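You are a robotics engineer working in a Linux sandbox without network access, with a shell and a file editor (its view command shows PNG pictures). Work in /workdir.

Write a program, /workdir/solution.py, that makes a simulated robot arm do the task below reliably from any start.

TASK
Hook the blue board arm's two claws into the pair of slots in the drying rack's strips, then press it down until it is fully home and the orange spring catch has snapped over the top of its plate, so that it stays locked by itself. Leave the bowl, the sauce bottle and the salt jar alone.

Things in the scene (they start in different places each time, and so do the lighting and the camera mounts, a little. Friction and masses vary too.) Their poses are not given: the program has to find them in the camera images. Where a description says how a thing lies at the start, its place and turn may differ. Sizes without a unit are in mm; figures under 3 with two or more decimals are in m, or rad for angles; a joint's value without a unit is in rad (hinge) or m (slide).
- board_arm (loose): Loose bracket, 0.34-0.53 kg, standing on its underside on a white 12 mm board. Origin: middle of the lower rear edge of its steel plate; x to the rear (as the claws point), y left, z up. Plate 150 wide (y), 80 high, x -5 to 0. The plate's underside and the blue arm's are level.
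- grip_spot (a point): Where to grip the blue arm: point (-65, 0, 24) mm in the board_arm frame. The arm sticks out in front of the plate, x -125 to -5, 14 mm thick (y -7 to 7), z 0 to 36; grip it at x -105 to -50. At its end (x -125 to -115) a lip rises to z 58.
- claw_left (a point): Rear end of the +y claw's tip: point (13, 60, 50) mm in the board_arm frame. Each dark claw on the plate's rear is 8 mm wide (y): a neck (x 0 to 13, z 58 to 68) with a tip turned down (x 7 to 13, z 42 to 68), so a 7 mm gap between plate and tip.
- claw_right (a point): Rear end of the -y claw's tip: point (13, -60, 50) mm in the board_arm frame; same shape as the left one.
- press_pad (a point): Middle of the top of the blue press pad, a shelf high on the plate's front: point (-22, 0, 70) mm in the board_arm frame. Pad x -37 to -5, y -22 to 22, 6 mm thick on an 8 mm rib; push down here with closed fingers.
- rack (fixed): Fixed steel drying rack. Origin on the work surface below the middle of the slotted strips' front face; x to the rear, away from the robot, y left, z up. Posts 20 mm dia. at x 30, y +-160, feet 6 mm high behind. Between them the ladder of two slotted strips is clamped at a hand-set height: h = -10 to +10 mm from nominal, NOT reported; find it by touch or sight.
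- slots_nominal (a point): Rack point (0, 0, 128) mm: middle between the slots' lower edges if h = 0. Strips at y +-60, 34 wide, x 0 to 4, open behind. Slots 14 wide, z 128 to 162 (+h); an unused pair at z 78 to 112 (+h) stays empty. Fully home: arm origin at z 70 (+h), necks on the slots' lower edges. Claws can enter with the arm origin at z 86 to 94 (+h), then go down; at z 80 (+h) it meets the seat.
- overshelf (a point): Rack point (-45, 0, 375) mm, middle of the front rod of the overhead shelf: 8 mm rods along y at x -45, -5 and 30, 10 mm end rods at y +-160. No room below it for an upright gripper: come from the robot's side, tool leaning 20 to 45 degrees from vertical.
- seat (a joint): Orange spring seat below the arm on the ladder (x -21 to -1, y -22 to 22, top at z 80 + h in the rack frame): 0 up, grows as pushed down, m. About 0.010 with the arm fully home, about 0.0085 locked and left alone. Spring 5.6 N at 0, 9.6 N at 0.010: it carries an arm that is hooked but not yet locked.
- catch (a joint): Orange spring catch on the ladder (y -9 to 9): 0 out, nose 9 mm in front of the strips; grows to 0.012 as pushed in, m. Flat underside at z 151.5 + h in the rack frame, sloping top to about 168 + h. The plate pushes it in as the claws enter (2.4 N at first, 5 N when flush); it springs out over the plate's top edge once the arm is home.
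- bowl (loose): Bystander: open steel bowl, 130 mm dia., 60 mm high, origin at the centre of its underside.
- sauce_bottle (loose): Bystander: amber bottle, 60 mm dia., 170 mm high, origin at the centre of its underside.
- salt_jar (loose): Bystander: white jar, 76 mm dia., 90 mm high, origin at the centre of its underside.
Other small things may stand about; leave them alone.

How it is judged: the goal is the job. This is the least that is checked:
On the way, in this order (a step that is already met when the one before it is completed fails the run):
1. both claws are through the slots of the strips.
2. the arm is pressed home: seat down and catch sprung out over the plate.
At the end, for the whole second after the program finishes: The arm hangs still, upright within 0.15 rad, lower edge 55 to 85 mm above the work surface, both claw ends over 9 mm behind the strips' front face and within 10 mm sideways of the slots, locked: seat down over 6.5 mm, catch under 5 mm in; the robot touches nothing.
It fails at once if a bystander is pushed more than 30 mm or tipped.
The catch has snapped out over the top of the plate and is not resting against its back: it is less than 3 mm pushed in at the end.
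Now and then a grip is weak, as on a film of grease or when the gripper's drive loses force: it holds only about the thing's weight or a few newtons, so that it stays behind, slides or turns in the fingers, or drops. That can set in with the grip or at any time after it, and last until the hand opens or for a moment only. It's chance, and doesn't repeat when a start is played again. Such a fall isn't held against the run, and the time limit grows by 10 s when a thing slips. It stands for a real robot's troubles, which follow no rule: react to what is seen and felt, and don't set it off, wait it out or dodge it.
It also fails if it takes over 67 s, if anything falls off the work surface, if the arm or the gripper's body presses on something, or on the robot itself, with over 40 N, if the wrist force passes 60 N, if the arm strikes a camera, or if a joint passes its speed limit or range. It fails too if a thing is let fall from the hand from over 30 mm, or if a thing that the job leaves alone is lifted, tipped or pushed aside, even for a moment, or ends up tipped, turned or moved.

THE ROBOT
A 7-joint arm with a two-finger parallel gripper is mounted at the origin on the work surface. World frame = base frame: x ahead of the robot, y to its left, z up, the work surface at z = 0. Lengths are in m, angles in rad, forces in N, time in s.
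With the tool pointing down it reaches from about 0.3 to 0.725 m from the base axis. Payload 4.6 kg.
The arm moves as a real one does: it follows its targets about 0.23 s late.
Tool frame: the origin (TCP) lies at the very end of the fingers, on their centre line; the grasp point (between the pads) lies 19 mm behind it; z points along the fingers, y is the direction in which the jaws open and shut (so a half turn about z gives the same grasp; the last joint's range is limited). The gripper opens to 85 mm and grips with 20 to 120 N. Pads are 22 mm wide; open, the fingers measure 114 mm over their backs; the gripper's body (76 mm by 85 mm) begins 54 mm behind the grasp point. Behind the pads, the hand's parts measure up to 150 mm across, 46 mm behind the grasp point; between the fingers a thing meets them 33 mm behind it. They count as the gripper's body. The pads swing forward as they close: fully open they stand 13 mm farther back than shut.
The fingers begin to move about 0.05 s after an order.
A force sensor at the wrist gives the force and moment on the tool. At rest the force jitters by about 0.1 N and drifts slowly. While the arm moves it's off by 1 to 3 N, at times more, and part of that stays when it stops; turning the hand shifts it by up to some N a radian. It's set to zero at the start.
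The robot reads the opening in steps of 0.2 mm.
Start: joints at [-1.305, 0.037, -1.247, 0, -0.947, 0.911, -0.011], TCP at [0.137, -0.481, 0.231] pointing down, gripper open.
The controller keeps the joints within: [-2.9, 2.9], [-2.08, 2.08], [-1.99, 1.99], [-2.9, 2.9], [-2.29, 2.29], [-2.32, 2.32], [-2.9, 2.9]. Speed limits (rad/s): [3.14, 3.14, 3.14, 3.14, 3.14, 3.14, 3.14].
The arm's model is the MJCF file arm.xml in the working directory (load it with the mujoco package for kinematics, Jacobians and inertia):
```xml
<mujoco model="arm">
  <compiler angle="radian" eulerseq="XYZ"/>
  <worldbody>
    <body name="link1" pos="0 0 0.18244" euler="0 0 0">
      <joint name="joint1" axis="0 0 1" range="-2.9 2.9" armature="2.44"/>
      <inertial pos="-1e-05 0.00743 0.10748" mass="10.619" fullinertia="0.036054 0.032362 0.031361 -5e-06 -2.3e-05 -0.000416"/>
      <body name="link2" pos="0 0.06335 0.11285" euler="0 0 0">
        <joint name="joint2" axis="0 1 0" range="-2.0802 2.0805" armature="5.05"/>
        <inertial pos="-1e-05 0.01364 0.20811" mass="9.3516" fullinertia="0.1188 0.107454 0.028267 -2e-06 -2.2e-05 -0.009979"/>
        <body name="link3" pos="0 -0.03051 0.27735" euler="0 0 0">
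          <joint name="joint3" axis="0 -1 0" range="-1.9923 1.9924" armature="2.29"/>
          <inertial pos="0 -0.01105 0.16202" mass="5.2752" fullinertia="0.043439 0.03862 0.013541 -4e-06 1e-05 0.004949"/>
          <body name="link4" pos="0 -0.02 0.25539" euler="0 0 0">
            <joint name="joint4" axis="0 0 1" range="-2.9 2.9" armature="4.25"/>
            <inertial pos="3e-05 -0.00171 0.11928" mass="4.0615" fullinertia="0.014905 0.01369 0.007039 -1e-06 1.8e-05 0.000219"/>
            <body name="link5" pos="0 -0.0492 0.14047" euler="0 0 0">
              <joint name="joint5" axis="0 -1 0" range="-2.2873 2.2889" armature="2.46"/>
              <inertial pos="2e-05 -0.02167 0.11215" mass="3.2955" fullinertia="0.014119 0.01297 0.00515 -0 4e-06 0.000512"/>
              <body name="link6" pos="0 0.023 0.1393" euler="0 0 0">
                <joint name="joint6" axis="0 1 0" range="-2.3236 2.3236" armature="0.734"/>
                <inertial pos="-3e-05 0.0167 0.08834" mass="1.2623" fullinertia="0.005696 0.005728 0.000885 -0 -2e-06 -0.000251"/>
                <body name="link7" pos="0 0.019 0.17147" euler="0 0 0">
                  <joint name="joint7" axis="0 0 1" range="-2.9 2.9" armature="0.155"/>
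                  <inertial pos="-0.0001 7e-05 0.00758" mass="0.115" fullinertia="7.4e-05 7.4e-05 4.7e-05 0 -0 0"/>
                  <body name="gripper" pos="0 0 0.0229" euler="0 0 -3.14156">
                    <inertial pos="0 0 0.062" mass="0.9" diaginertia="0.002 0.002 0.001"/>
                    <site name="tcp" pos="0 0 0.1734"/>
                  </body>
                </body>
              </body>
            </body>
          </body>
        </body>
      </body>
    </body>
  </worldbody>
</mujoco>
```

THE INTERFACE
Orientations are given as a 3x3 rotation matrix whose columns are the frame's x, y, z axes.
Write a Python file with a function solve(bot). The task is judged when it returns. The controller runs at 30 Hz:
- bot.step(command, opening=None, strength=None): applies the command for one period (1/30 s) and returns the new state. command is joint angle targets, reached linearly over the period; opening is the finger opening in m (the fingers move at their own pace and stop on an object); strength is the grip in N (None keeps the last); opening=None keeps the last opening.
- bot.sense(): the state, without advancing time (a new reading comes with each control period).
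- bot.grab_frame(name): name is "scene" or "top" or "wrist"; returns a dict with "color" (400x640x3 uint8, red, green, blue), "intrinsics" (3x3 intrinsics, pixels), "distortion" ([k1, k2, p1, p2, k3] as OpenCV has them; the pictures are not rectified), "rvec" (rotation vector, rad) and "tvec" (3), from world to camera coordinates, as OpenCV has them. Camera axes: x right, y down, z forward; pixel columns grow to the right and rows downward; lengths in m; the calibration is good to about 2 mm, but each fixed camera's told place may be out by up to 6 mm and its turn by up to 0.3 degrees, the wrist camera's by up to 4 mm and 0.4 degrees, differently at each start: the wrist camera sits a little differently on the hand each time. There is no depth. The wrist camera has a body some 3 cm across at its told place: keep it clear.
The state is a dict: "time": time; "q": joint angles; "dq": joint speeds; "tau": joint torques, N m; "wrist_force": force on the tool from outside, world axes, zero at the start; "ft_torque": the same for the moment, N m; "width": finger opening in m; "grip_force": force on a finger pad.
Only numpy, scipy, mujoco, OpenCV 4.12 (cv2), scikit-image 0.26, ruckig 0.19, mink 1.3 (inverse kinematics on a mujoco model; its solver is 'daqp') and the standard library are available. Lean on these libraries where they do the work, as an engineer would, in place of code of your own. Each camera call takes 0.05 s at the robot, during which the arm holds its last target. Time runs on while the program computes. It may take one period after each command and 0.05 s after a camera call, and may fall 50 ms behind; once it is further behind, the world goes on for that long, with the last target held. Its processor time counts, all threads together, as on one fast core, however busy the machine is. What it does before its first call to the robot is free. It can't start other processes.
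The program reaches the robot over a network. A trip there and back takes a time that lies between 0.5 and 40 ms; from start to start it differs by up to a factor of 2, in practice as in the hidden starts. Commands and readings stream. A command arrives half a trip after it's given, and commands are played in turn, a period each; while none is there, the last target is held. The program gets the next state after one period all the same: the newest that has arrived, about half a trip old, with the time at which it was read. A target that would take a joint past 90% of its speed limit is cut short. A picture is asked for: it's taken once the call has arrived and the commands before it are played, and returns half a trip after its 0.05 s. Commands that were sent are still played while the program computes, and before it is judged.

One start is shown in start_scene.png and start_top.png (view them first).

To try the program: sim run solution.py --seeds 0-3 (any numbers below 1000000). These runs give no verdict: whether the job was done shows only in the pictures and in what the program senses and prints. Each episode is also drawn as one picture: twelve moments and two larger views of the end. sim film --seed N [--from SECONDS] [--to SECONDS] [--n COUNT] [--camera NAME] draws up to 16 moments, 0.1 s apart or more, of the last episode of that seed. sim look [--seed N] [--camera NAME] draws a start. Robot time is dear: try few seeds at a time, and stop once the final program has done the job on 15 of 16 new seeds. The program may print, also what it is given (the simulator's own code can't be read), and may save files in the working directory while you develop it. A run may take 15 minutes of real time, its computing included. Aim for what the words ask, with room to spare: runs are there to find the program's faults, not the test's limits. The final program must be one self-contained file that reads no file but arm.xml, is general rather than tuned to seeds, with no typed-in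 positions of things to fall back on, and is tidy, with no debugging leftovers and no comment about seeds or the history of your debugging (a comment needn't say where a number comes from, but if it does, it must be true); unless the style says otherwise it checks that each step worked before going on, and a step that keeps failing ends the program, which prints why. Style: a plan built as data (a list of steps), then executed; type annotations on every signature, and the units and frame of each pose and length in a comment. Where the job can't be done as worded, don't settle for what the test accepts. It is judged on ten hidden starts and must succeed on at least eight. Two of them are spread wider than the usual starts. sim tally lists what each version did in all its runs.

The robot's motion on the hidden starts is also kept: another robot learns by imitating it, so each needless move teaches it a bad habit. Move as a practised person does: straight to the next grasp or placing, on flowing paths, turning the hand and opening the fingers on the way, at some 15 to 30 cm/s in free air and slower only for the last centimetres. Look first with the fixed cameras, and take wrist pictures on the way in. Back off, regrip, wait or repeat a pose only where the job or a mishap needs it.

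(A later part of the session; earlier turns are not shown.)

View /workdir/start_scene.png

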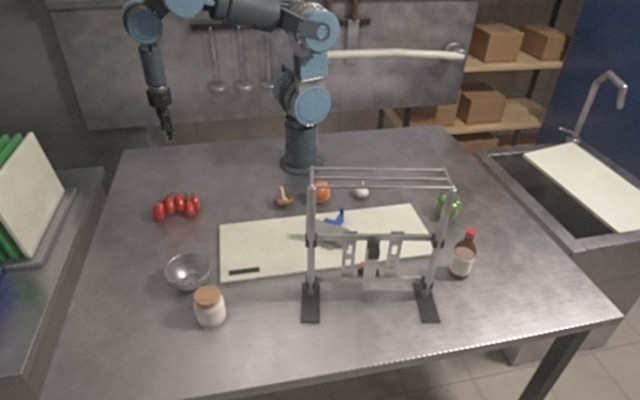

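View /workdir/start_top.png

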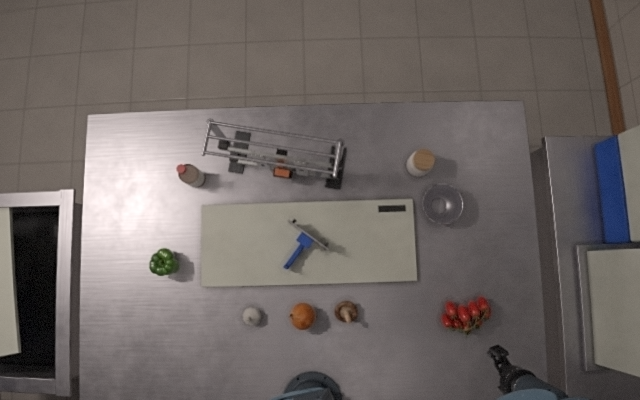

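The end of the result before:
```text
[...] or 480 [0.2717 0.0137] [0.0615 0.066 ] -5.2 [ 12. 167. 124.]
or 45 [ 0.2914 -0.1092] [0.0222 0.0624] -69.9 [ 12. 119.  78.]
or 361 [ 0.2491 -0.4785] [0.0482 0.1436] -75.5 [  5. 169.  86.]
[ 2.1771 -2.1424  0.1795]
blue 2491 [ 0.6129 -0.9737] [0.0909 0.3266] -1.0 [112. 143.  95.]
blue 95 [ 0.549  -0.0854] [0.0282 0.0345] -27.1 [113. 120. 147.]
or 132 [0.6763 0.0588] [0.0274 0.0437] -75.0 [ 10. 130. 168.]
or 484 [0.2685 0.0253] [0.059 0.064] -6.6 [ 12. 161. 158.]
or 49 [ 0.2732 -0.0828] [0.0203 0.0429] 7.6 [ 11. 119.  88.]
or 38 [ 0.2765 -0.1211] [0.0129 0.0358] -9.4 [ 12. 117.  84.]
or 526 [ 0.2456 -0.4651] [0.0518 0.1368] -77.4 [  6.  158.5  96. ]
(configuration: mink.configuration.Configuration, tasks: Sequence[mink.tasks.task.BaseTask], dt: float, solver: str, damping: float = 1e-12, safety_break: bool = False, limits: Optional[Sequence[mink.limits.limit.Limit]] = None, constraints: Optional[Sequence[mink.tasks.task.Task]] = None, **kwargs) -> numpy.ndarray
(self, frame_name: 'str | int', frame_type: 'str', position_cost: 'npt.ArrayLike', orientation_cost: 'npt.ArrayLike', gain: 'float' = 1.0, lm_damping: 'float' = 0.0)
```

```bash
cd /workdir; cat > dev/exp1.py <<'E'
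import numpy as np, pickle, time, mujoco, mink, cv2
from scipy.spatial.transform import Rotation as Ro
m=mujoco.MjModel.from_xml_path('/workdir/arm.xml' if __import__('os').path.exists('/workdir/arm.xml') else 'arm.xml')
cfg=mink.Configuration(m)
task=mink.FrameTask('tcp','site',1.0,0.3);post=mink.PostureTask(m,1e-3)
def tool(yaw,lean):
    return Ro.from_euler('z',yaw).as_matrix()@Ro.from_euler('y',-lean).as_matrix()@np.diag([1.,-1,-1])
def ik(p,R,q):
    cfg.update(q);post.set_target(q)
    task.set_target(mink.SE3.from_rotation_and_translation(mink.SO3.from_matrix(R),np.array(p)))
    for i in range(60):
        v=mink.solve_ik(cfg,[task,post],1,'daqp',1e-2 if i<30 else 1e-4);cfg.integrate_inplace(v,1)
    return cfg.q.copy()
def solve(bot):
    q=bot.sense()['q'];top=bot.grab_frame('top');sc=bot.grab_frame('scene')
    s0=top['rvec'][0]<2.17
    pad,by,seat,ry=((0.476,0.186),-.14,(0.676,-0.049),-.2) if s0 else ((0.549,-0.085),0,(0.676,0.059),.17)
    def P(o,y,x,z): return [o[0]+x*np.cos(y),o[1]+x*np.sin(y),z]
    L=np.radians(25)
    poses=[(P(pad,by,-.10,.23),tool(by,L)),(P(pad,by,-.06,.12),tool(by,L)),(P(seat,ry,-.16,.22),tool(ry,L)),(P(seat,ry,-.16,.17),tool(ry,np.radians(45))),(P(seat,ry,-.1,.16),tool(ry,L)),(P(seat,ry,-.07,.11),tool(ry,L))]
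    out=[];log=[]
    for p,R in poses:
        q1=ik(p,R,q);print(q1.round(2))
        n=int(max(30,np.abs(q1-q).max()*45))
        for i in range(n+18):
            s=min(1,(i+1)/n);s=s**3*(10-15*s+6*s*s)
            c=q+(q1-q)*s;st=bot.step(c);log.append((c,st))
            if i==int(n*.7): out.append((bot.grab_frame('wrist'),bot.sense(),'mv'))
        q=q1;out.append((bot.grab_frame('wrist'),bot.sense(),'st'))
    pickle.dump((top,sc,out,log),open(f'/workdir/dev/e1_{0 if s0 else 1}.pkl','wb'))
E
sim run dev/exp1.py --seeds 0-1; python -c "
import pickle,cv2,numpy as np
for s in (0,1):
    t,sc,o,l=pickle.load(open(f'dev/e1_{s}.pkl','rb'))
    a=[x[0]['color'][:,:,::-1] for x in o]
    cv2.imwrite(f'dev/m{s}.png',np.vstack([np.hstack(a[i:i+3]) for i in (0,3,6,9)]))"
```

View /workdir/dev/m0.png

View /workdir/dev/m1.png

```text
seed 0: ran (14.96 s)
  peaks (forces smoothed over 0.04 s; joint_speed as a share of its limit): {'wrist_N': 1.17, 'joint_speed': 0.4}
  printed:
    [ 0.91 -0.59 -1.83 -0.38 -1.16  0.51  0.97]
    [ 0.8  -0.48 -1.99 -0.36 -1.1   0.27  0.96]
    [ 0.06 -0.41 -1.72 -0.11 -1.07  0.34  0.25]
    [ 0.34 -0.42 -1.99 -0.48 -1.73 -0.8   0.71]
    [ 0.02  0.08 -1.34 -0.1  -1.64 -0.34  0.23]
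    [ 0.01  0.19 -1.35 -0.09 -1.56 -0.38  0.22]
seed 1: ran (12.97 s)
  peaks (forces smoothed over 0.04 s; joint_speed as a share of its limit): {'wrist_N': 1.87, 'joint_speed': 0.38}
  printed:
    [-0.36 -0.65 -1.85  0.15 -1.11  0.41 -0.34]
    [-0.31 -0.49 -1.99  0.14 -1.03  0.19 -0.33]
    [-0.03 -0.43 -1.74  0.08 -1.05  0.36 -0.19]
    [-0.27 -0.47 -1.99  0.39 -1.72 -0.8  -0.56]
    [-0.    0.07 -1.35  0.07 -1.62 -0.33 -0.18]
    [ 0.01  0.18 -1.36  0.07 -1.54 -0.36 -0.17]
seed 0 drawn, picture: /workdir/pics/film_6_0.png
seed 1 drawn, picture: /workdir/pics/film_6_1.png
2 run
```

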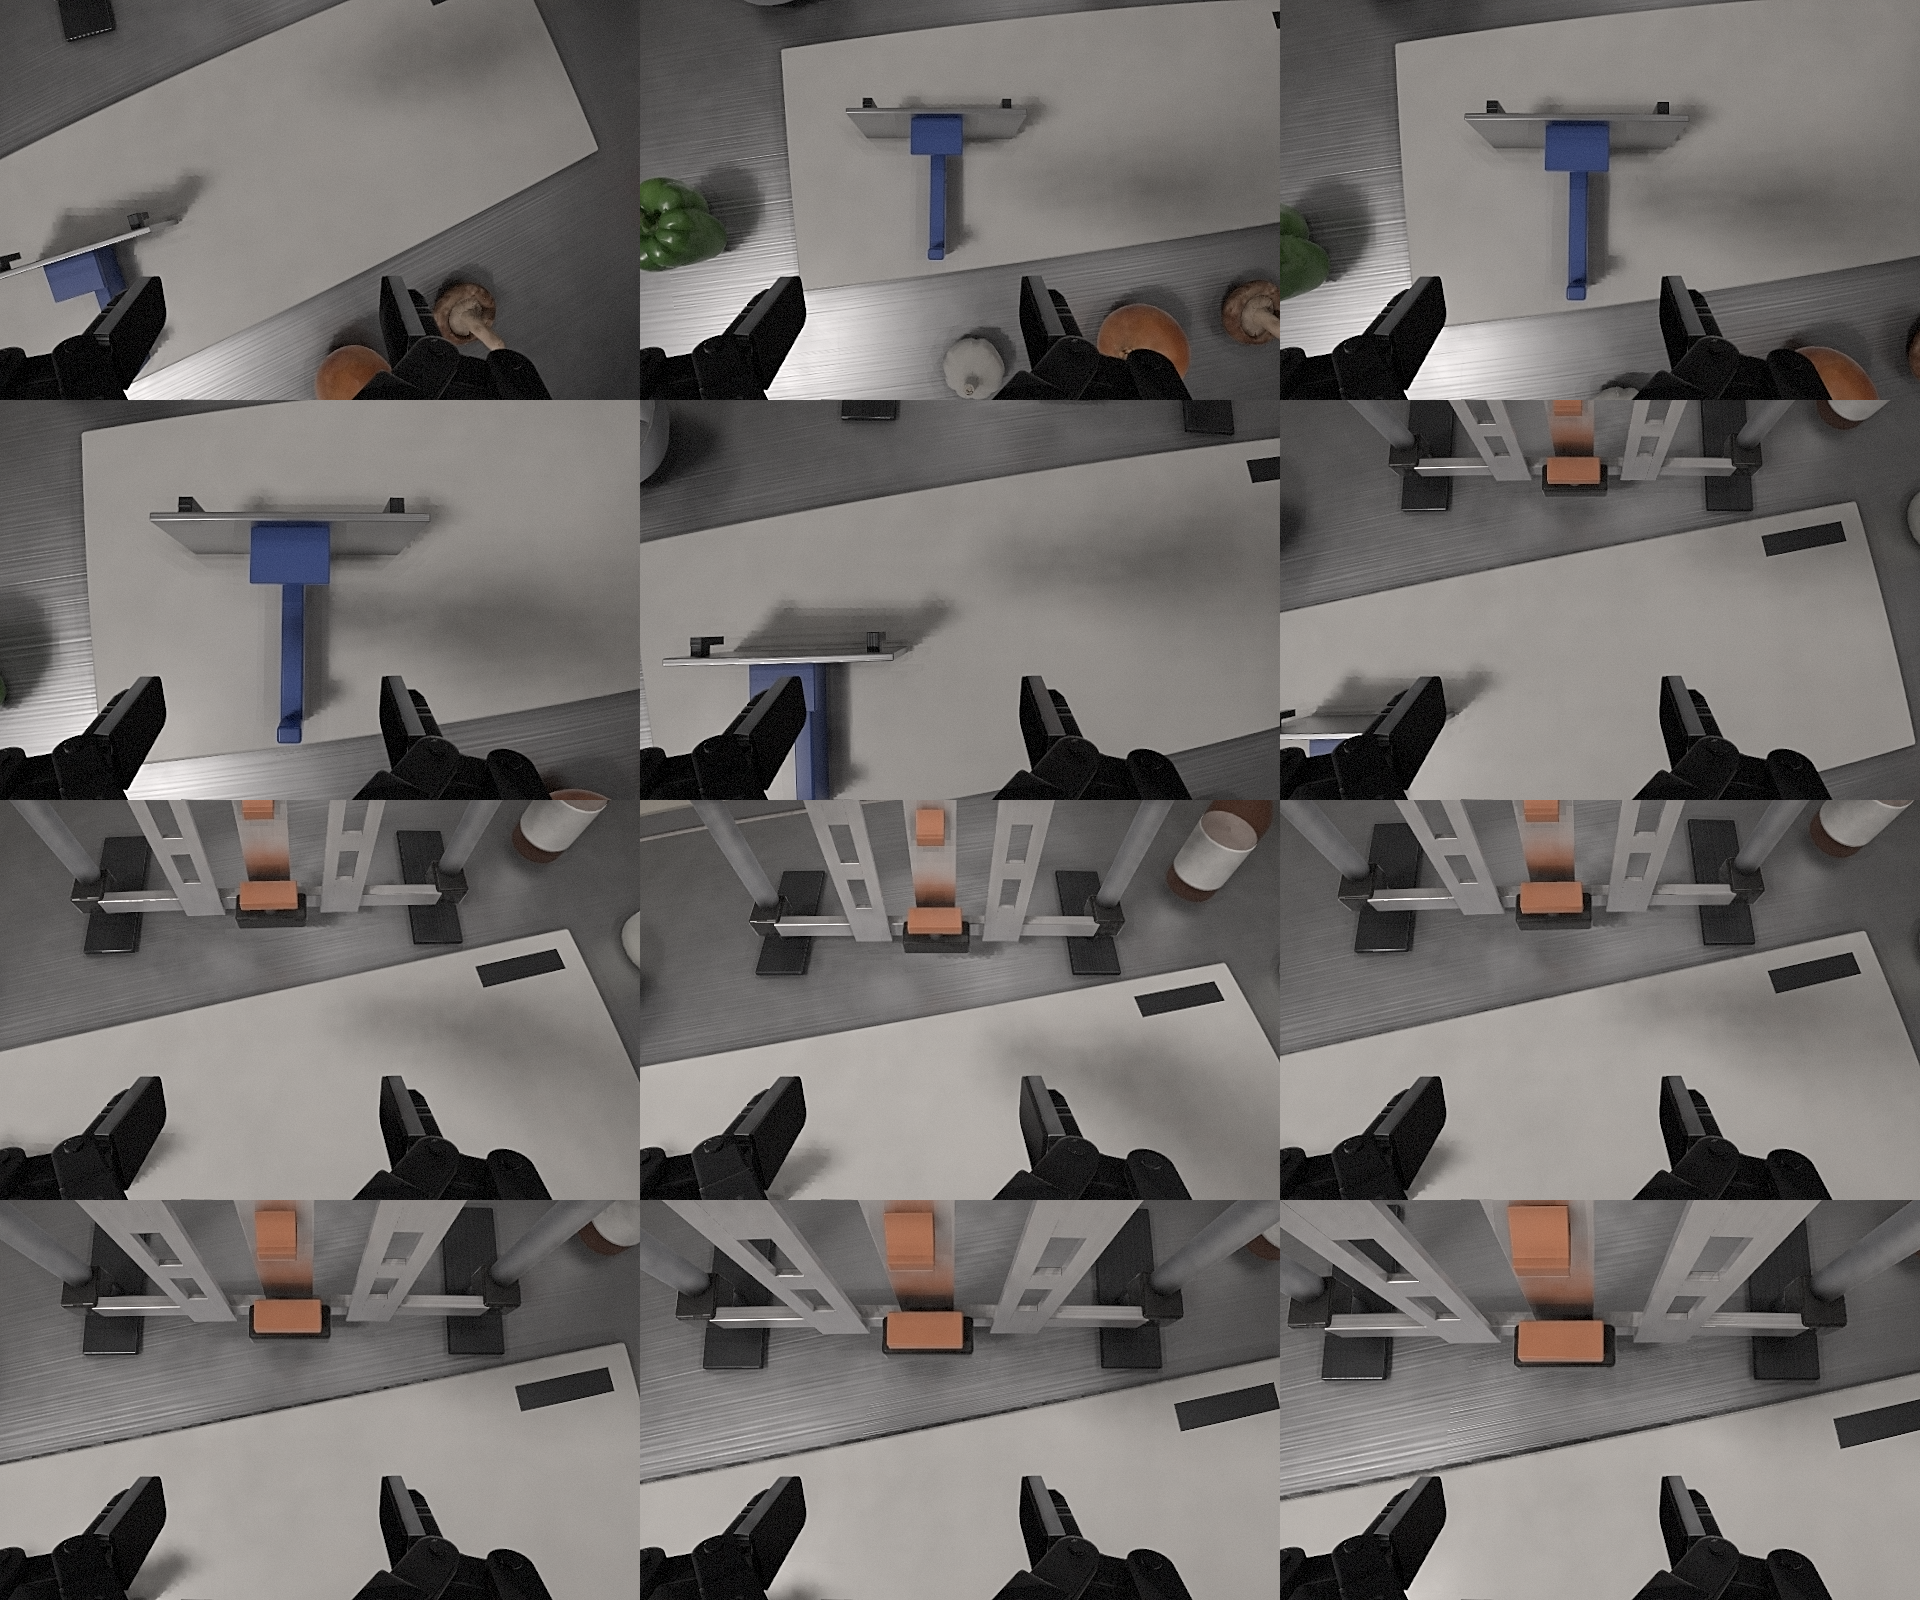

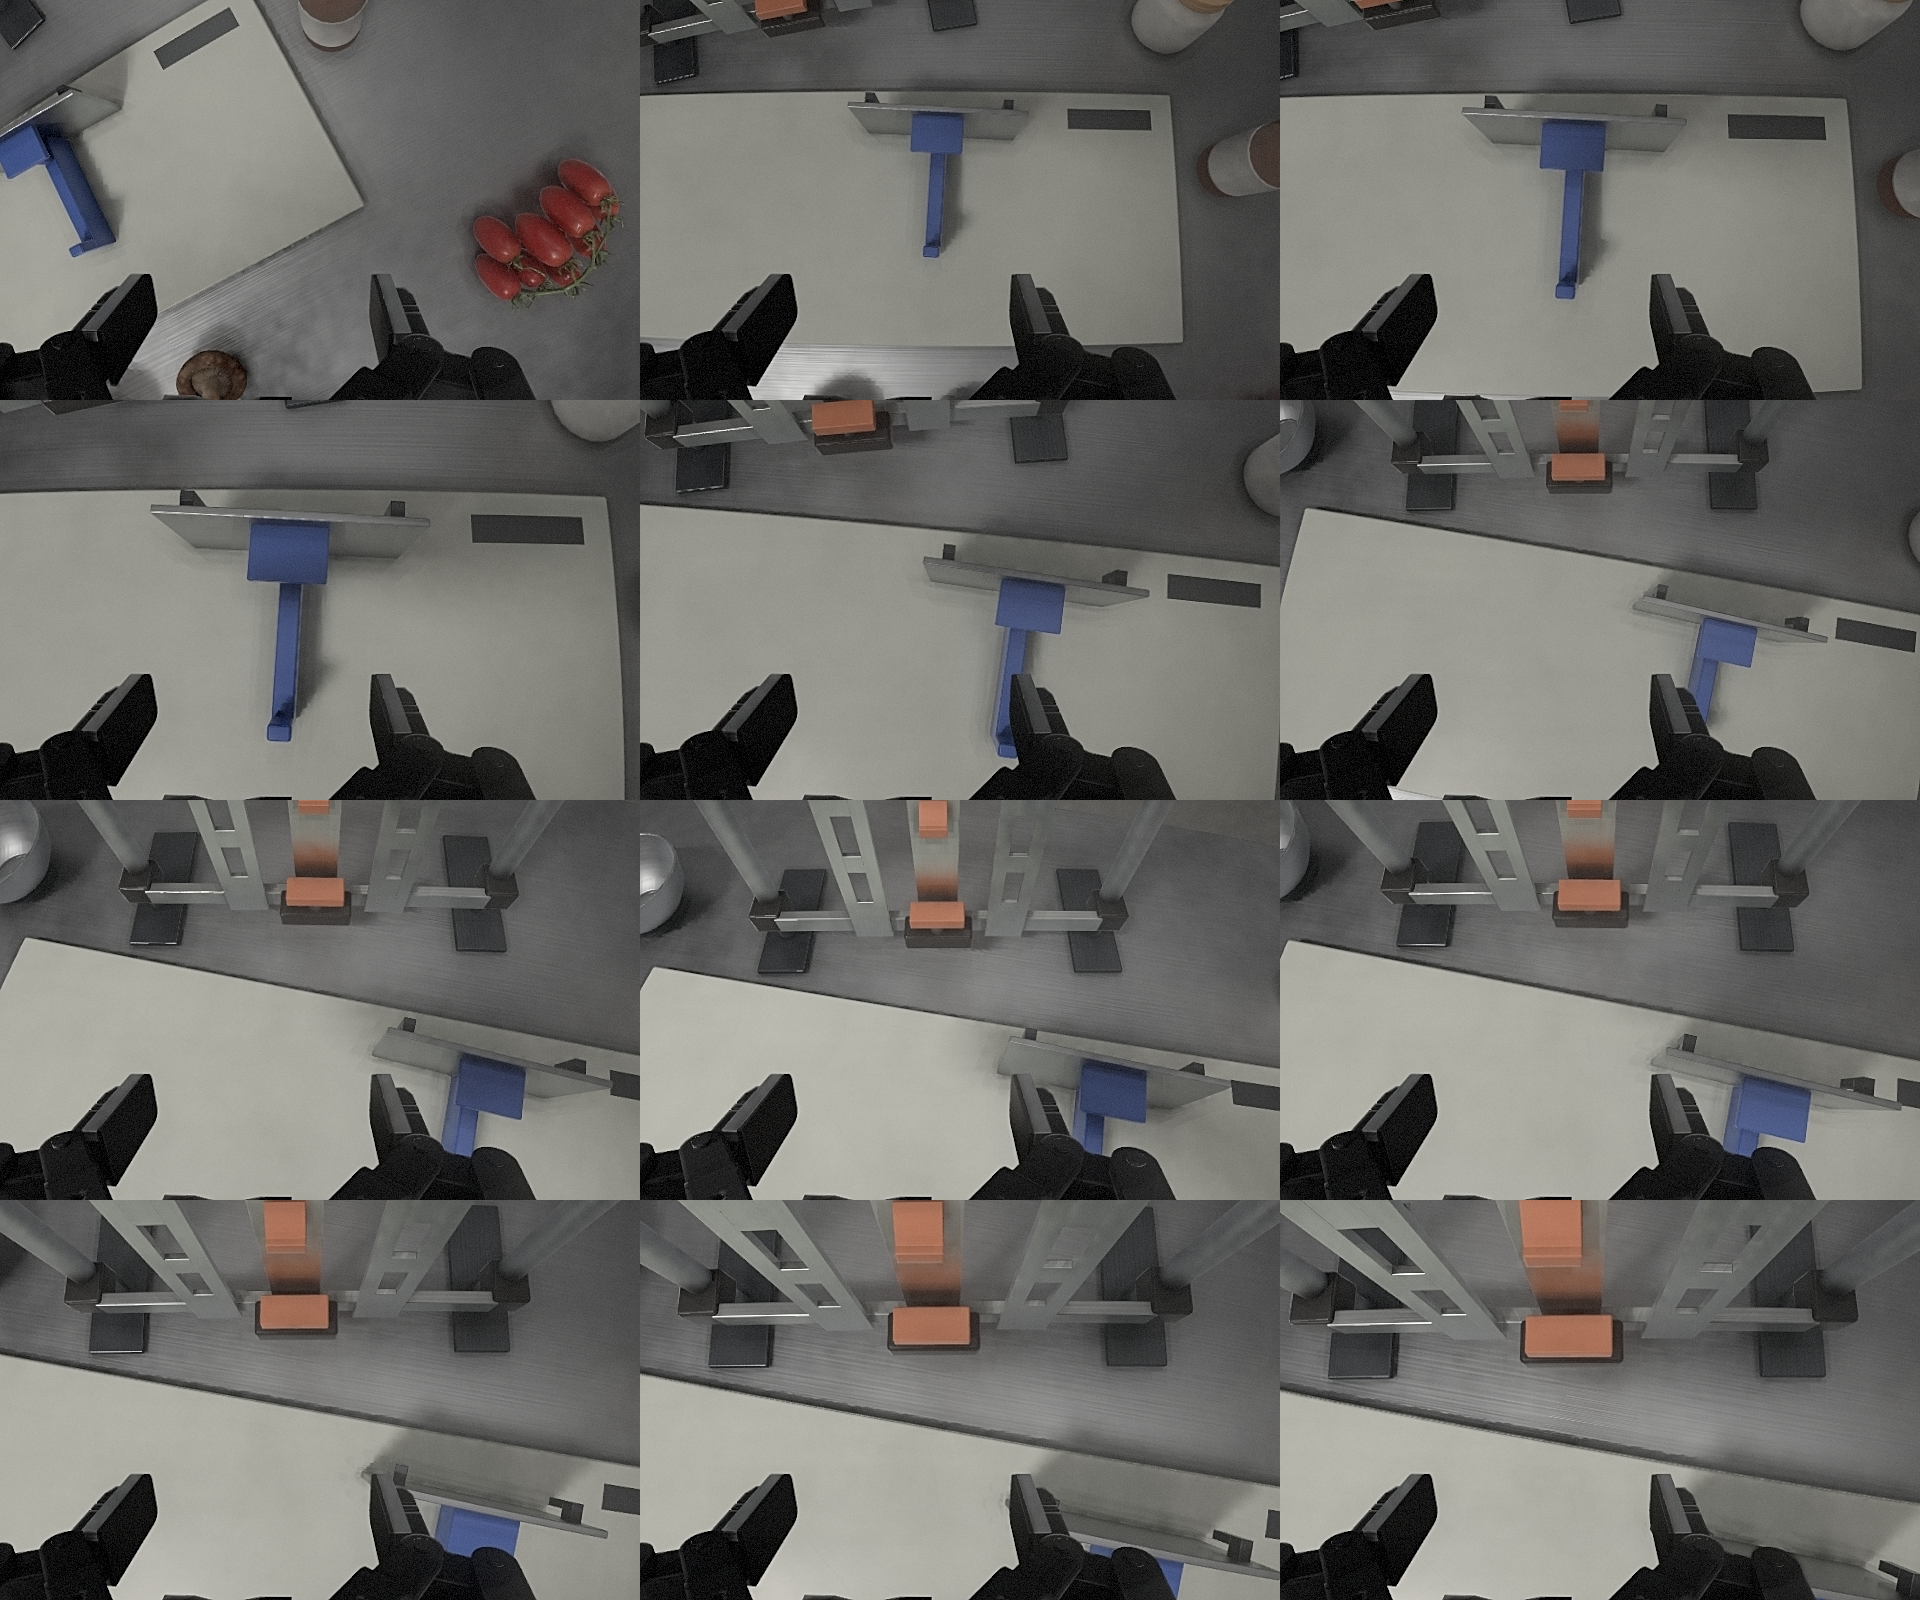

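```bash
cd /workdir; cat > dev/c.py <<'E'
import pickle,cv2,numpy as np,mujoco
np.set_printoptions(precision=4,suppress=True,linewidth=150)
m=mujoco.MjModel.from_xml_path('arm.xml');d=mujoco.MjData(m)
t,sc,o,l=pickle.load(open('dev/e1_0.pkl','rb'))
for F,s,k in o:
    d.qpos[:]=s['q'];mujoco.mj_kinematics(m,d)
    p=d.site_xpos[0];R=d.site_xmat[0].reshape(3,3)
    Rc=cv2.Rodrigues(F['rvec'])[0].T;c=-Rc@F['tvec']
    print(k,round(s['time'],3),R.T@(c-p),cv2.Rodrigues(R.T@Rc)[0].ravel(),s['wrist_force'],s['ft_torque'])
for c,s in l[30:125:2]: print(round(s['time'],3),c[0].round(4),s['q'][0].round(4),s['dq'][0].round(3),(c-s['q']).round(4))
a=[cv2.resize(o[i][0]['color'][0:200,40:560,::-1],None,fx=3.5,fy=3.5,interpolation=cv2.INTER_CUBIC) for i in (7,11)]
cv2.imwrite('dev/m.png',np.vstack(a))
E
python dev/c.py
```

View /workdir/dev/m.png

View /workdir/pics/film_6_0.png

```text
mv 2.533 [ 0.0948  0.0361 -0.1376] [-0.2779 -0.2621  1.5849] [-5.9229 -0.3545 -1.1767] [0.1562 0.3355 0.0015]
st 4.167 [ 0.0832  0.0187 -0.1433] [-0.2557 -0.2571  1.556 ] [-4.357  -1.9448 -1.9613] [-0.0271  0.4354 -0.0123]
mv 4.967 [ 0.0842  0.0185 -0.1527] [-0.2554 -0.2569  1.556 ] [-3.6164 -1.9426 -1.6216] [-0.0261  0.4541 -0.004 ]
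st 5.9 [ 0.0831  0.0187 -0.1433] [-0.2558 -0.2571  1.556 ] [-4.0644 -1.9034 -1.799 ] [-0.0242  0.4384 -0.0046]
mv 6.767 [ 0.071   0.004  -0.1402] [-0.2568 -0.2577  1.5517] [-3.4864 -2.9333 -2.0414] [-0.0596  0.3815 -0.021 ]
st 7.742 [ 0.083   0.0186 -0.1431] [-0.2559 -0.2572  1.5559] [-3.6489 -1.3224 -1.9334] [-0.0024  0.4251 -0.0075]
mv 9.008 [ 0.0866  0.0187 -0.1424] [-0.2716 -0.2688  1.5559] [-3.3818 -1.8088 -2.2902] [ 0.0457  0.5663 -0.0333]
st 10.175 [ 0.0831  0.0187 -0.1432] [-0.2558 -0.2571  1.556 ] [-2.8458 -2.1544 -2.6118] [ 0.0374  0.6073 -0.0492]
mv 10.975 [ 0.0754  0.0194 -0.1489] [-0.2356 -0.2327  1.5597] [-3.1661 -2.4492 -2.035 ] [ 0.0352  0.4823 -0.0285]
st 11.908 [ 0.083   0.0187 -0.1432] [-0.2558 -0.257   1.556 ] [-3.8181 -1.7652 -1.6198] [-0.0072  0.4283 -0.0092]
mv 12.708 [ 0.0828  0.0186 -0.148 ] [-0.2556 -0.257   1.556 ] [-3.8807 -2.0664 -1.5885] [ 0.0003  0.42   -0.0088]
st 13.65 [ 0.0831  0.0187 -0.1433] [-0.2557 -0.2571  1.556 ] [-4.2615 -1.4911 -1.7379] [-0.0046  0.4402 -0.0022]
1.158 -0.9041 -1.0834 0.676 [ 0.1793 -0.0504 -0.047  -0.0307 -0.0175 -0.0325  0.0794]
1.225 -0.8398 -1.0359 0.749 [ 0.1961 -0.0551 -0.0514 -0.0336 -0.0191 -0.0356  0.0868]
1.292 -0.7715 -0.9836 0.82 [ 0.2121 -0.0596 -0.0556 -0.0364 -0.0206 -0.0385  0.0939]
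1.358 -0.6996 -0.9266 0.889 [ 0.227  -0.0639 -0.0595 -0.0389 -0.0221 -0.0412  0.1006]
1.425 -0.6244 -0.8652 0.952 [ 0.2408 -0.0677 -0.0631 -0.0413 -0.0234 -0.0437  0.1067]
1.492 -0.5465 -0.7998 1.011 [ 0.2533 -0.0712 -0.0664 -0.0434 -0.0246 -0.046   0.1122]
1.558 -0.4663 -0.7305 1.065 [ 0.2642 -0.0743 -0.0692 -0.0453 -0.0256 -0.048   0.1171]
1.625 -0.3844 -0.658 1.111 [ 0.2736 -0.0769 -0.0717 -0.0469 -0.0265 -0.0497  0.1213]
1.692 -0.3012 -0.5825 1.152 [ 0.2812 -0.0791 -0.0737 -0.0482 -0.0273 -0.051   0.1247]
1.758 -0.2174 -0.5045 1.186 [ 0.2871 -0.0808 -0.0753 -0.0493 -0.0278 -0.0521  0.1273]
1.825 -0.1334 -0.4246 1.211 [ 0.2912 -0.0819 -0.0763 -0.05   -0.0282 -0.0529  0.1292]
1.892 -0.0499 -0.3432 1.229 [ 0.2933 -0.0825 -0.0769 -0.0503 -0.0284 -0.0533  0.1301]
1.958 0.0327 -0.2609 1.239 [ 0.2936 -0.0825 -0.077  -0.0504 -0.0285 -0.0533  0.1303]
2.025 0.1138 -0.1781 1.242 [ 0.292  -0.0821 -0.0766 -0.0501 -0.0283 -0.053   0.1296]
2.092 0.1929 -0.0955 1.236 [ 0.2884 -0.0811 -0.0757 -0.0495 -0.028  -0.0524  0.128 ]
2.158 0.2695 -0.0135 1.223 [ 0.2831 -0.0795 -0.0743 -0.0486 -0.0274 -0.0514  0.1257]
2.225 0.3432 0.0673 1.201 [ 0.2759 -0.0775 -0.0724 -0.0474 -0.0267 -0.0502  0.1225]
2.292 0.4134 0.1464 1.171 [ 0.267  -0.075  -0.0701 -0.0458 -0.0259 -0.0486  0.1186]
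2.358 0.4797 0.2233 1.134 [ 0.2564 -0.072  -0.0673 -0.044  -0.0249 -0.0467  0.1139]
2.425 0.5419 0.2975 1.09 [ 0.2444 -0.0686 -0.0642 -0.042  -0.0237 -0.0445  0.1086]
2.567 0.5995 0.4412 0.85 [ 0.1584 -0.0444 -0.0418 -0.0272 -0.0154 -0.0289  0.0704]
2.633 0.6524 0.4914 0.696 [ 0.161  -0.0451 -0.0425 -0.0275 -0.0157 -0.0295  0.0721]
2.7 0.7003 0.537 0.684 [ 0.1633 -0.0458 -0.0431 -0.0281 -0.016  -0.0299  0.0729]
2.767 0.743 0.5828 0.69 [ 0.1602 -0.0449 -0.0422 -0.0277 -0.0157 -0.0293  0.0713]
2.833 0.7806 0.6286 0.679 [ 0.152  -0.0426 -0.04   -0.0262 -0.0149 -0.0278  0.0676]
2.9 0.8129 0.673 0.648 [ 0.1399 -0.0392 -0.0369 -0.0241 -0.0137 -0.0256  0.0623]
2.967 0.8401 0.7147 0.6 [ 0.1254 -0.0351 -0.0331 -0.0216 -0.0123 -0.023   0.0559]
3.033 0.8623 0.7527 0.541 [ 0.1096 -0.0307 -0.029  -0.0189 -0.0108 -0.0201  0.0489]
3.1 0.8798 0.7866 0.475 [ 0.0932 -0.0261 -0.0247 -0.0161 -0.0092 -0.0172  0.0416]
3.167 0.893 0.816 0.406 [ 0.077  -0.0215 -0.0205 -0.0133 -0.0077 -0.0142  0.0345]
3.233 0.9022 0.8408 0.338 [ 0.0614 -0.0171 -0.0164 -0.0107 -0.0062 -0.0114  0.0276]
3.3 0.908 0.8611 0.27 [ 0.0469 -0.013  -0.0127 -0.0082 -0.0048 -0.0088  0.0212]
3.367 0.9111 0.877 0.208 [ 0.0341 -0.0095 -0.0093 -0.006  -0.0035 -0.0064  0.0155]
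3.433 0.9123 0.889 0.151 [ 0.0234 -0.0065 -0.0064 -0.0041 -0.0024 -0.0044  0.0106]
3.5 0.9125 0.8975 0.105 [ 0.015  -0.0042 -0.0041 -0.0027 -0.0016 -0.0029  0.0069]
3.567 0.9125 0.9032 0.068 [ 0.0093 -0.0026 -0.0026 -0.0017 -0.001  -0.0018  0.0043]
3.633 0.9125 0.9068 0.042 [ 0.0057 -0.0016 -0.0016 -0.001  -0.0006 -0.0011  0.0026]
3.7 0.9125 0.909 0.025 [ 0.0035 -0.001  -0.001  -0.0006 -0.0004 -0.0007  0.0016]
3.767 0.9125 0.9103 0.015 [ 0.0022 -0.0006 -0.0006 -0.0004 -0.0002 -0.0004  0.0009]
3.833 0.9125 0.9111 0.009 [ 0.0014 -0.0004 -0.0003 -0.0003 -0.0002 -0.0002  0.0005]
3.9 0.9125 0.9116 0.006 [ 0.0009 -0.0002 -0.0002 -0.0002 -0.0001 -0.0002  0.0003]
3.967 0.9125 0.9119 0.004 [ 0.0006 -0.0001 -0.0001 -0.0001 -0.0001 -0.0001  0.0002]
4.033 0.9125 0.9121 0.002 [ 0.0004 -0.0001 -0.0001 -0.0001 -0.     -0.0001  0.0001]
4.1 0.9125 0.9123 0.002 [ 0.0002 -0.0001 -0.     -0.     -0.     -0.      0.0001]
4.233 0.9122 0.9124 0.001 [-0.0002  0.0003 -0.0005  0.      0.0002 -0.0006  0.    ]
4.3 0.9103 0.9124 -0.0 [-0.0021  0.0021 -0.0032  0.0004  0.0012 -0.0045 -0.0001]
4.367 0.9058 0.9124 -0.0 [-0.0066  0.0063 -0.0092  0.0013  0.0036 -0.013  -0.0004]
4.433 0.8985 0.9119 -0.019 [-0.0134  0.0128 -0.0184  0.0027  0.0076 -0.0258 -0.0009]
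```

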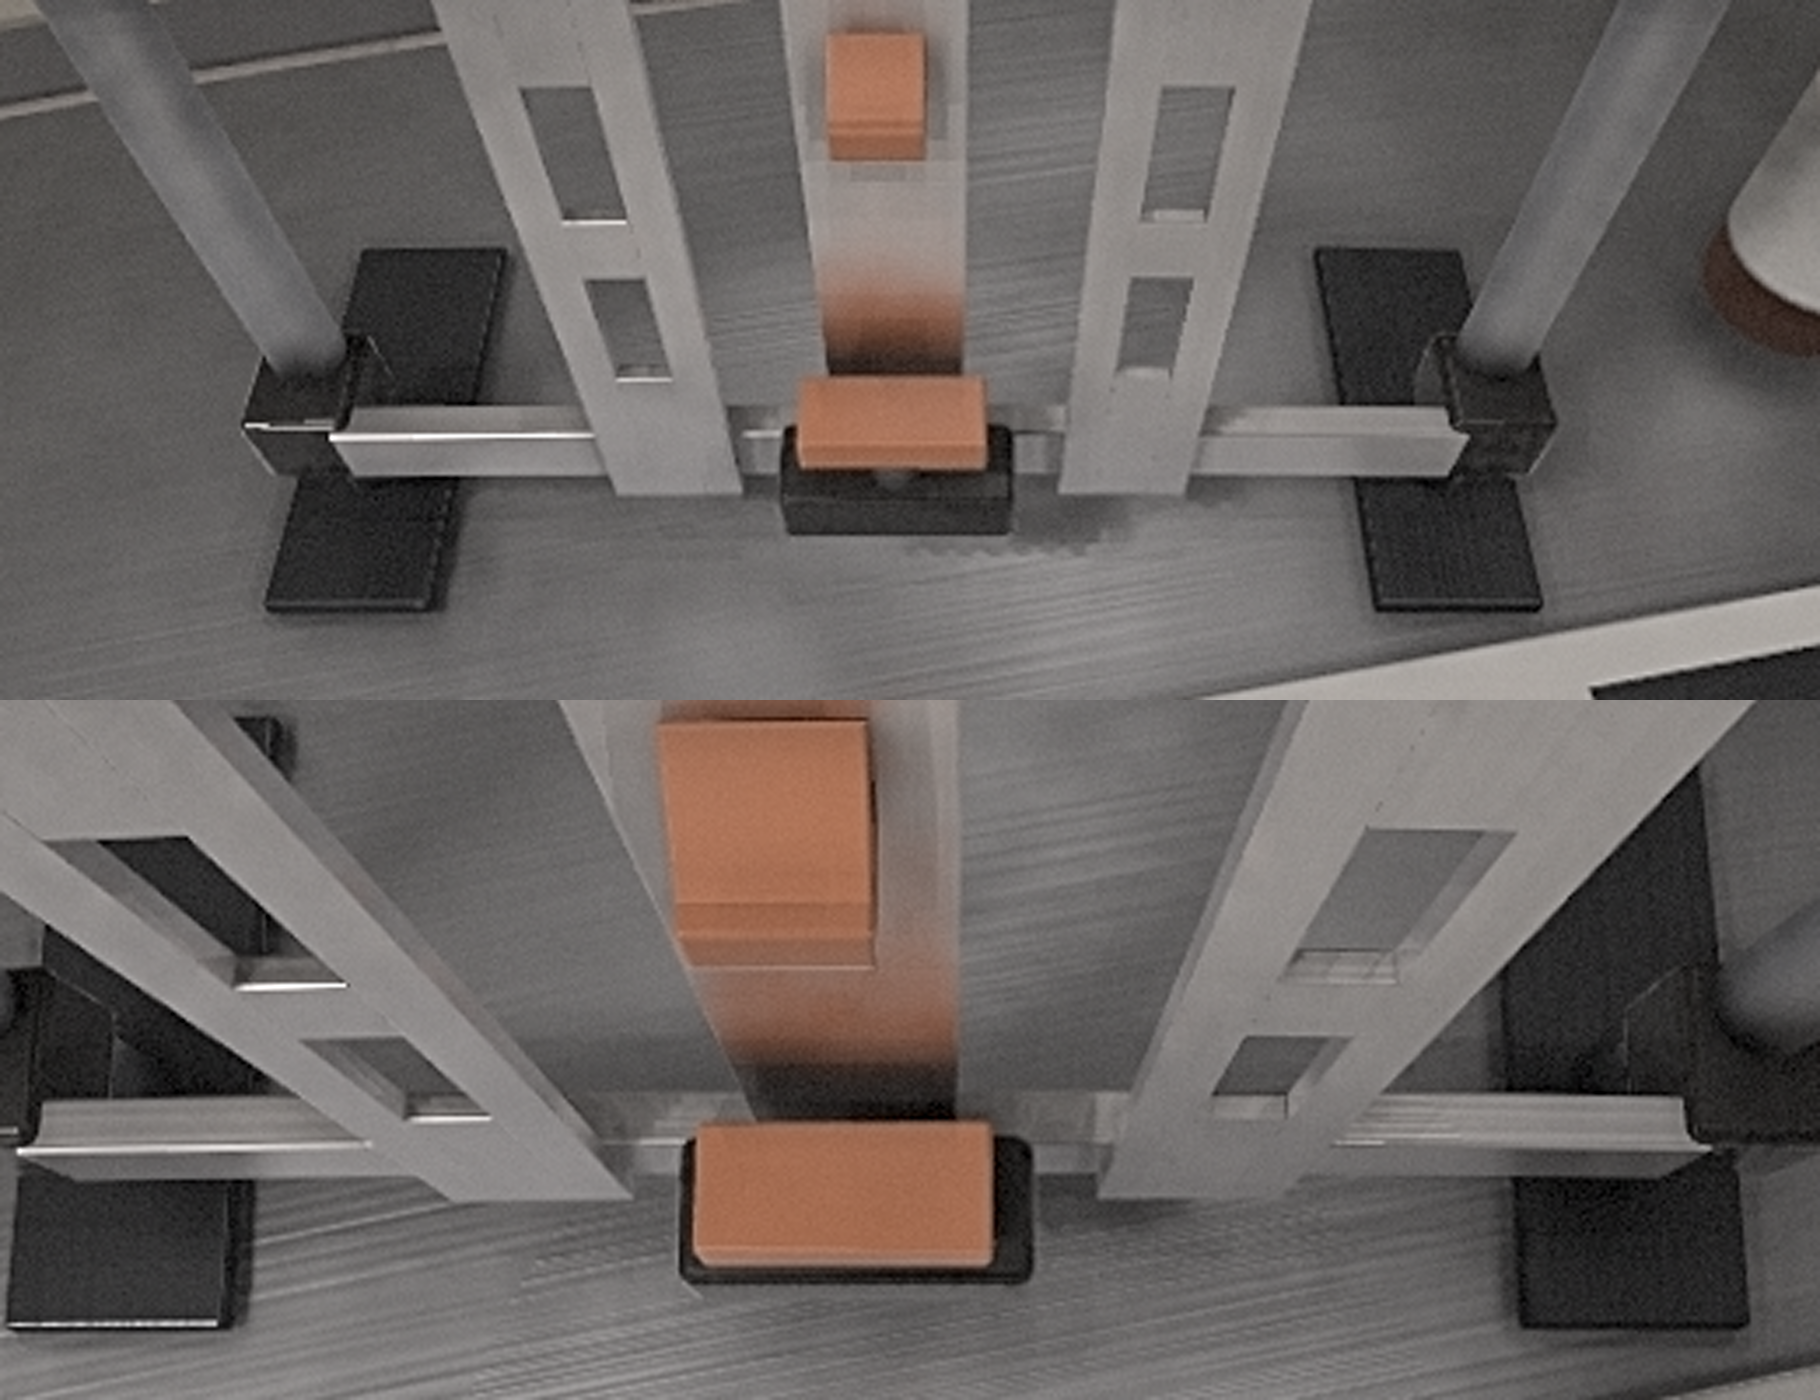

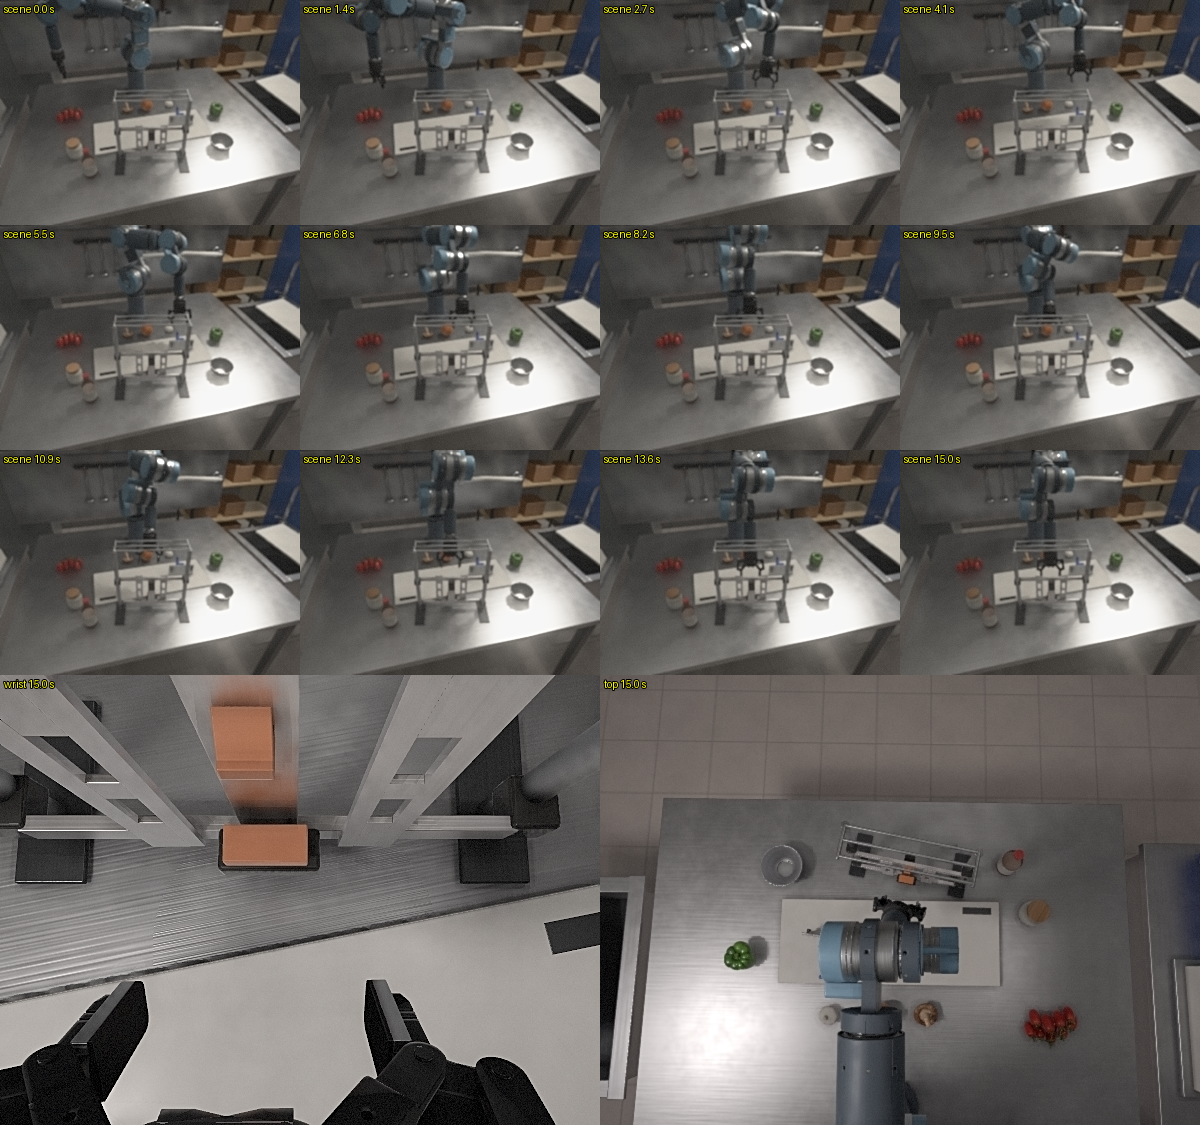

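```bash
cd /workdir; cat > dev/d.py <<'E'
import pickle,cv2,numpy as np
from scipy.optimize import least_squares
np.set_printoptions(precision=1,suppress=True,linewidth=150)
t,sc,o,l=pickle.load(open('dev/e1_0.pkl','rb'))
def px(p,k): return np.array([(p[0]+.5)/3.5-.5+40,(p[1]-700*k+.5)/3.5-.5])
K={0:[((0,67,162),(520,88)),((0,53,162),(594,87)),((0,-53,162),(1161,87)),((0,-67,162),(1234,88)),((0,67,112),(583,279)),((0,53,112),(645,279)),((0,-53,112),(1131,277)),((0,-67,112),(1193,277)),((0,67,128),(565,225)),((0,53,128),(628,224)),((0,-53,128),(1140,222)),((0,-67,128),(1205,222)),((-1,22,80),(802,377)),((-1,-22,80),(984,376))],
1:[((0,67,162),(46,842)),((0,53,162),(187,837)),((0,-53,162),(1368,828)),((0,-67,162),(1518,831)),((0,67,112),(300,1040)),((0,53,112),(394,1038)),((0,-53,112),(1245,1036)),((0,-67,112),(1355,1036)),((0,67,128),(240,991)),((0,53,128),(347,988)),((-1,22,80),(698,1124)),((-1,-22,80),(992,1122))]}
C={}
for k,i in ((0,7),(1,11)):
    F=o[i][0];P=np.array([a for a,b in K[k]],float);U=np.array([px(b,k) for a,b in K[k]])
    ok,r,tv=cv2.solvePnP(P,U,F['intrinsics'],F['distortion'],flags=cv2.SOLVEPNP_SQPNP)
    r,tv=cv2.solvePnPRefineLM(P,U,F['intrinsics'],F['distortion'],r,tv)
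    R=cv2.Rodrigues(r)[0].T;c=-R@tv.ravel();C[k]=(R,c,F)
    Rw=cv2.Rodrigues(F['rvec'])[0].T;cw=-Rw@F['tvec']*1000
    print('rack',cw-Rw@R.T@c,np.degrees(cv2.Rodrigues(Rw@R.T)[0].ravel()),np.abs(cv2.projectPoints(P,r,tv,F['intrinsics'],F['distortion'])[0][:,0]-U).max())
    C[k]+=((cw-Rw@R.T@c)[2],)
def ray(k,p):
    R,c,F,h=C[k];n=cv2.undistortPoints(px(p,k).reshape(1,1,2),F['intrinsics'],F['distortion']).ravel()
    return c,R@np.r_[n,1]
def bp(k,p,ax,v):
    c,r=ray(k,p);return c+r*(v-c[ax])/r[ax]
def tri(a,b):
    c,r=ray(0,a);d,s=ray(1,b);x=np.linalg.lstsq(np.c_[r,-s],d-c,rcond=None)[0];return (c+r*x[0]+d+s*x[1])/2
print('strip bottom',bp(0,(617,494),0,0),bp(0,(742,494),0,0),bp(1,(1098,1198),0,0))
print('seat bottom',bp(0,(802,468),0,-21),bp(1,(990,1265),0,-21))
print('centre strip',bp(0,(782,5),0,0),bp(0,(968,5),0,0),bp(1,(958,800),0,0))
print('catch top',tri((829,34),(660,722)),tri((923,34),(866,721)),'nose',tri((830,122),(678,904)),tri((924,122),(872,904)),'under',tri((831,133),(680,936)),tri((924,133),(873,936)))
print('housing',tri((785,533),(690,1283)),tri((1010,533),(1030,1283)),tri((1012,426),(1032,1137)),bp(0,(782,492),1,26),bp(0,(1013,492),1,-26))
print('bar',tri((332,435),(18,1152)),tri((1468,435),(1712,1151)),tri((353,476),(62,1178)),tri((352,407),(42,1101)))
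h=C[0][3]
for p in [(363,249),(505,249),(1315,247),(1458,250),(266,602),(434,602),(1376,600),(1541,600)]: print('foot',bp(0,p,2,6-h))
print('clamp',tri((1555,420),(1880,1135)),bp(0,(1462,421),0,14),bp(0,(1555,420),0,14),bp(0,(1535,473),0,14))
E
python dev/d.py
```

```text
rack [681.9 -49.7   1.3] [  0.8   0.4 -10.9] 0.7508916222674884
rack [681.7 -49.8   3.3] [  0.7   0.4 -11.3] 3.1814754659798723
strip bottom [ 0.  77.  30.7] [ 0.  42.9 30.4] [ -0.  -43.1  32.1]
seat bottom [-21.   21.7  70.7] [-21.  -21.9  72. ]
centre strip [  0.   16.  178.9] [  0.  -16.7 178.8] [  0.  -16.5 165.6]
catch top [  5.5   8.7 168.9] [  5.4  -8.7 168.9] nose [ -5.7   8.8 158.3] [ -5.9  -8.7 158.3] under [ -8.9   8.5 158.4] [ -9.   -8.8 158.4]
housing [-16.8  30.2  36.8] [-16.8 -29.8  36.1] [  5.1 -29.7  53.1] [-28.1  26.   70.9] [-55.3 -26.  109.2]
bar [  4.6 148.4  52. ] [   4.4 -150.3   50.9] [  4.  150.   35.6] [ 14.  145.   51.8]
foot [119.6 182.9   4.7]
foot [118.3 134.2   4.7]
foot [ 118.6 -136.4    4.7]
foot [ 118.3 -185.4    4.7]
foot [-17.9 182.8   4.7]
foot [-18.3 133.3   4.7]
foot [ -18.7 -135.3    4.7]
foot [ -18.7 -183.9    4.7]
clamp [   3.5 -172.1   61.1] [  14.  -152.8   44.8] [  14.  -178.6   45.7] [  14.  -182.6   21.3]
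```

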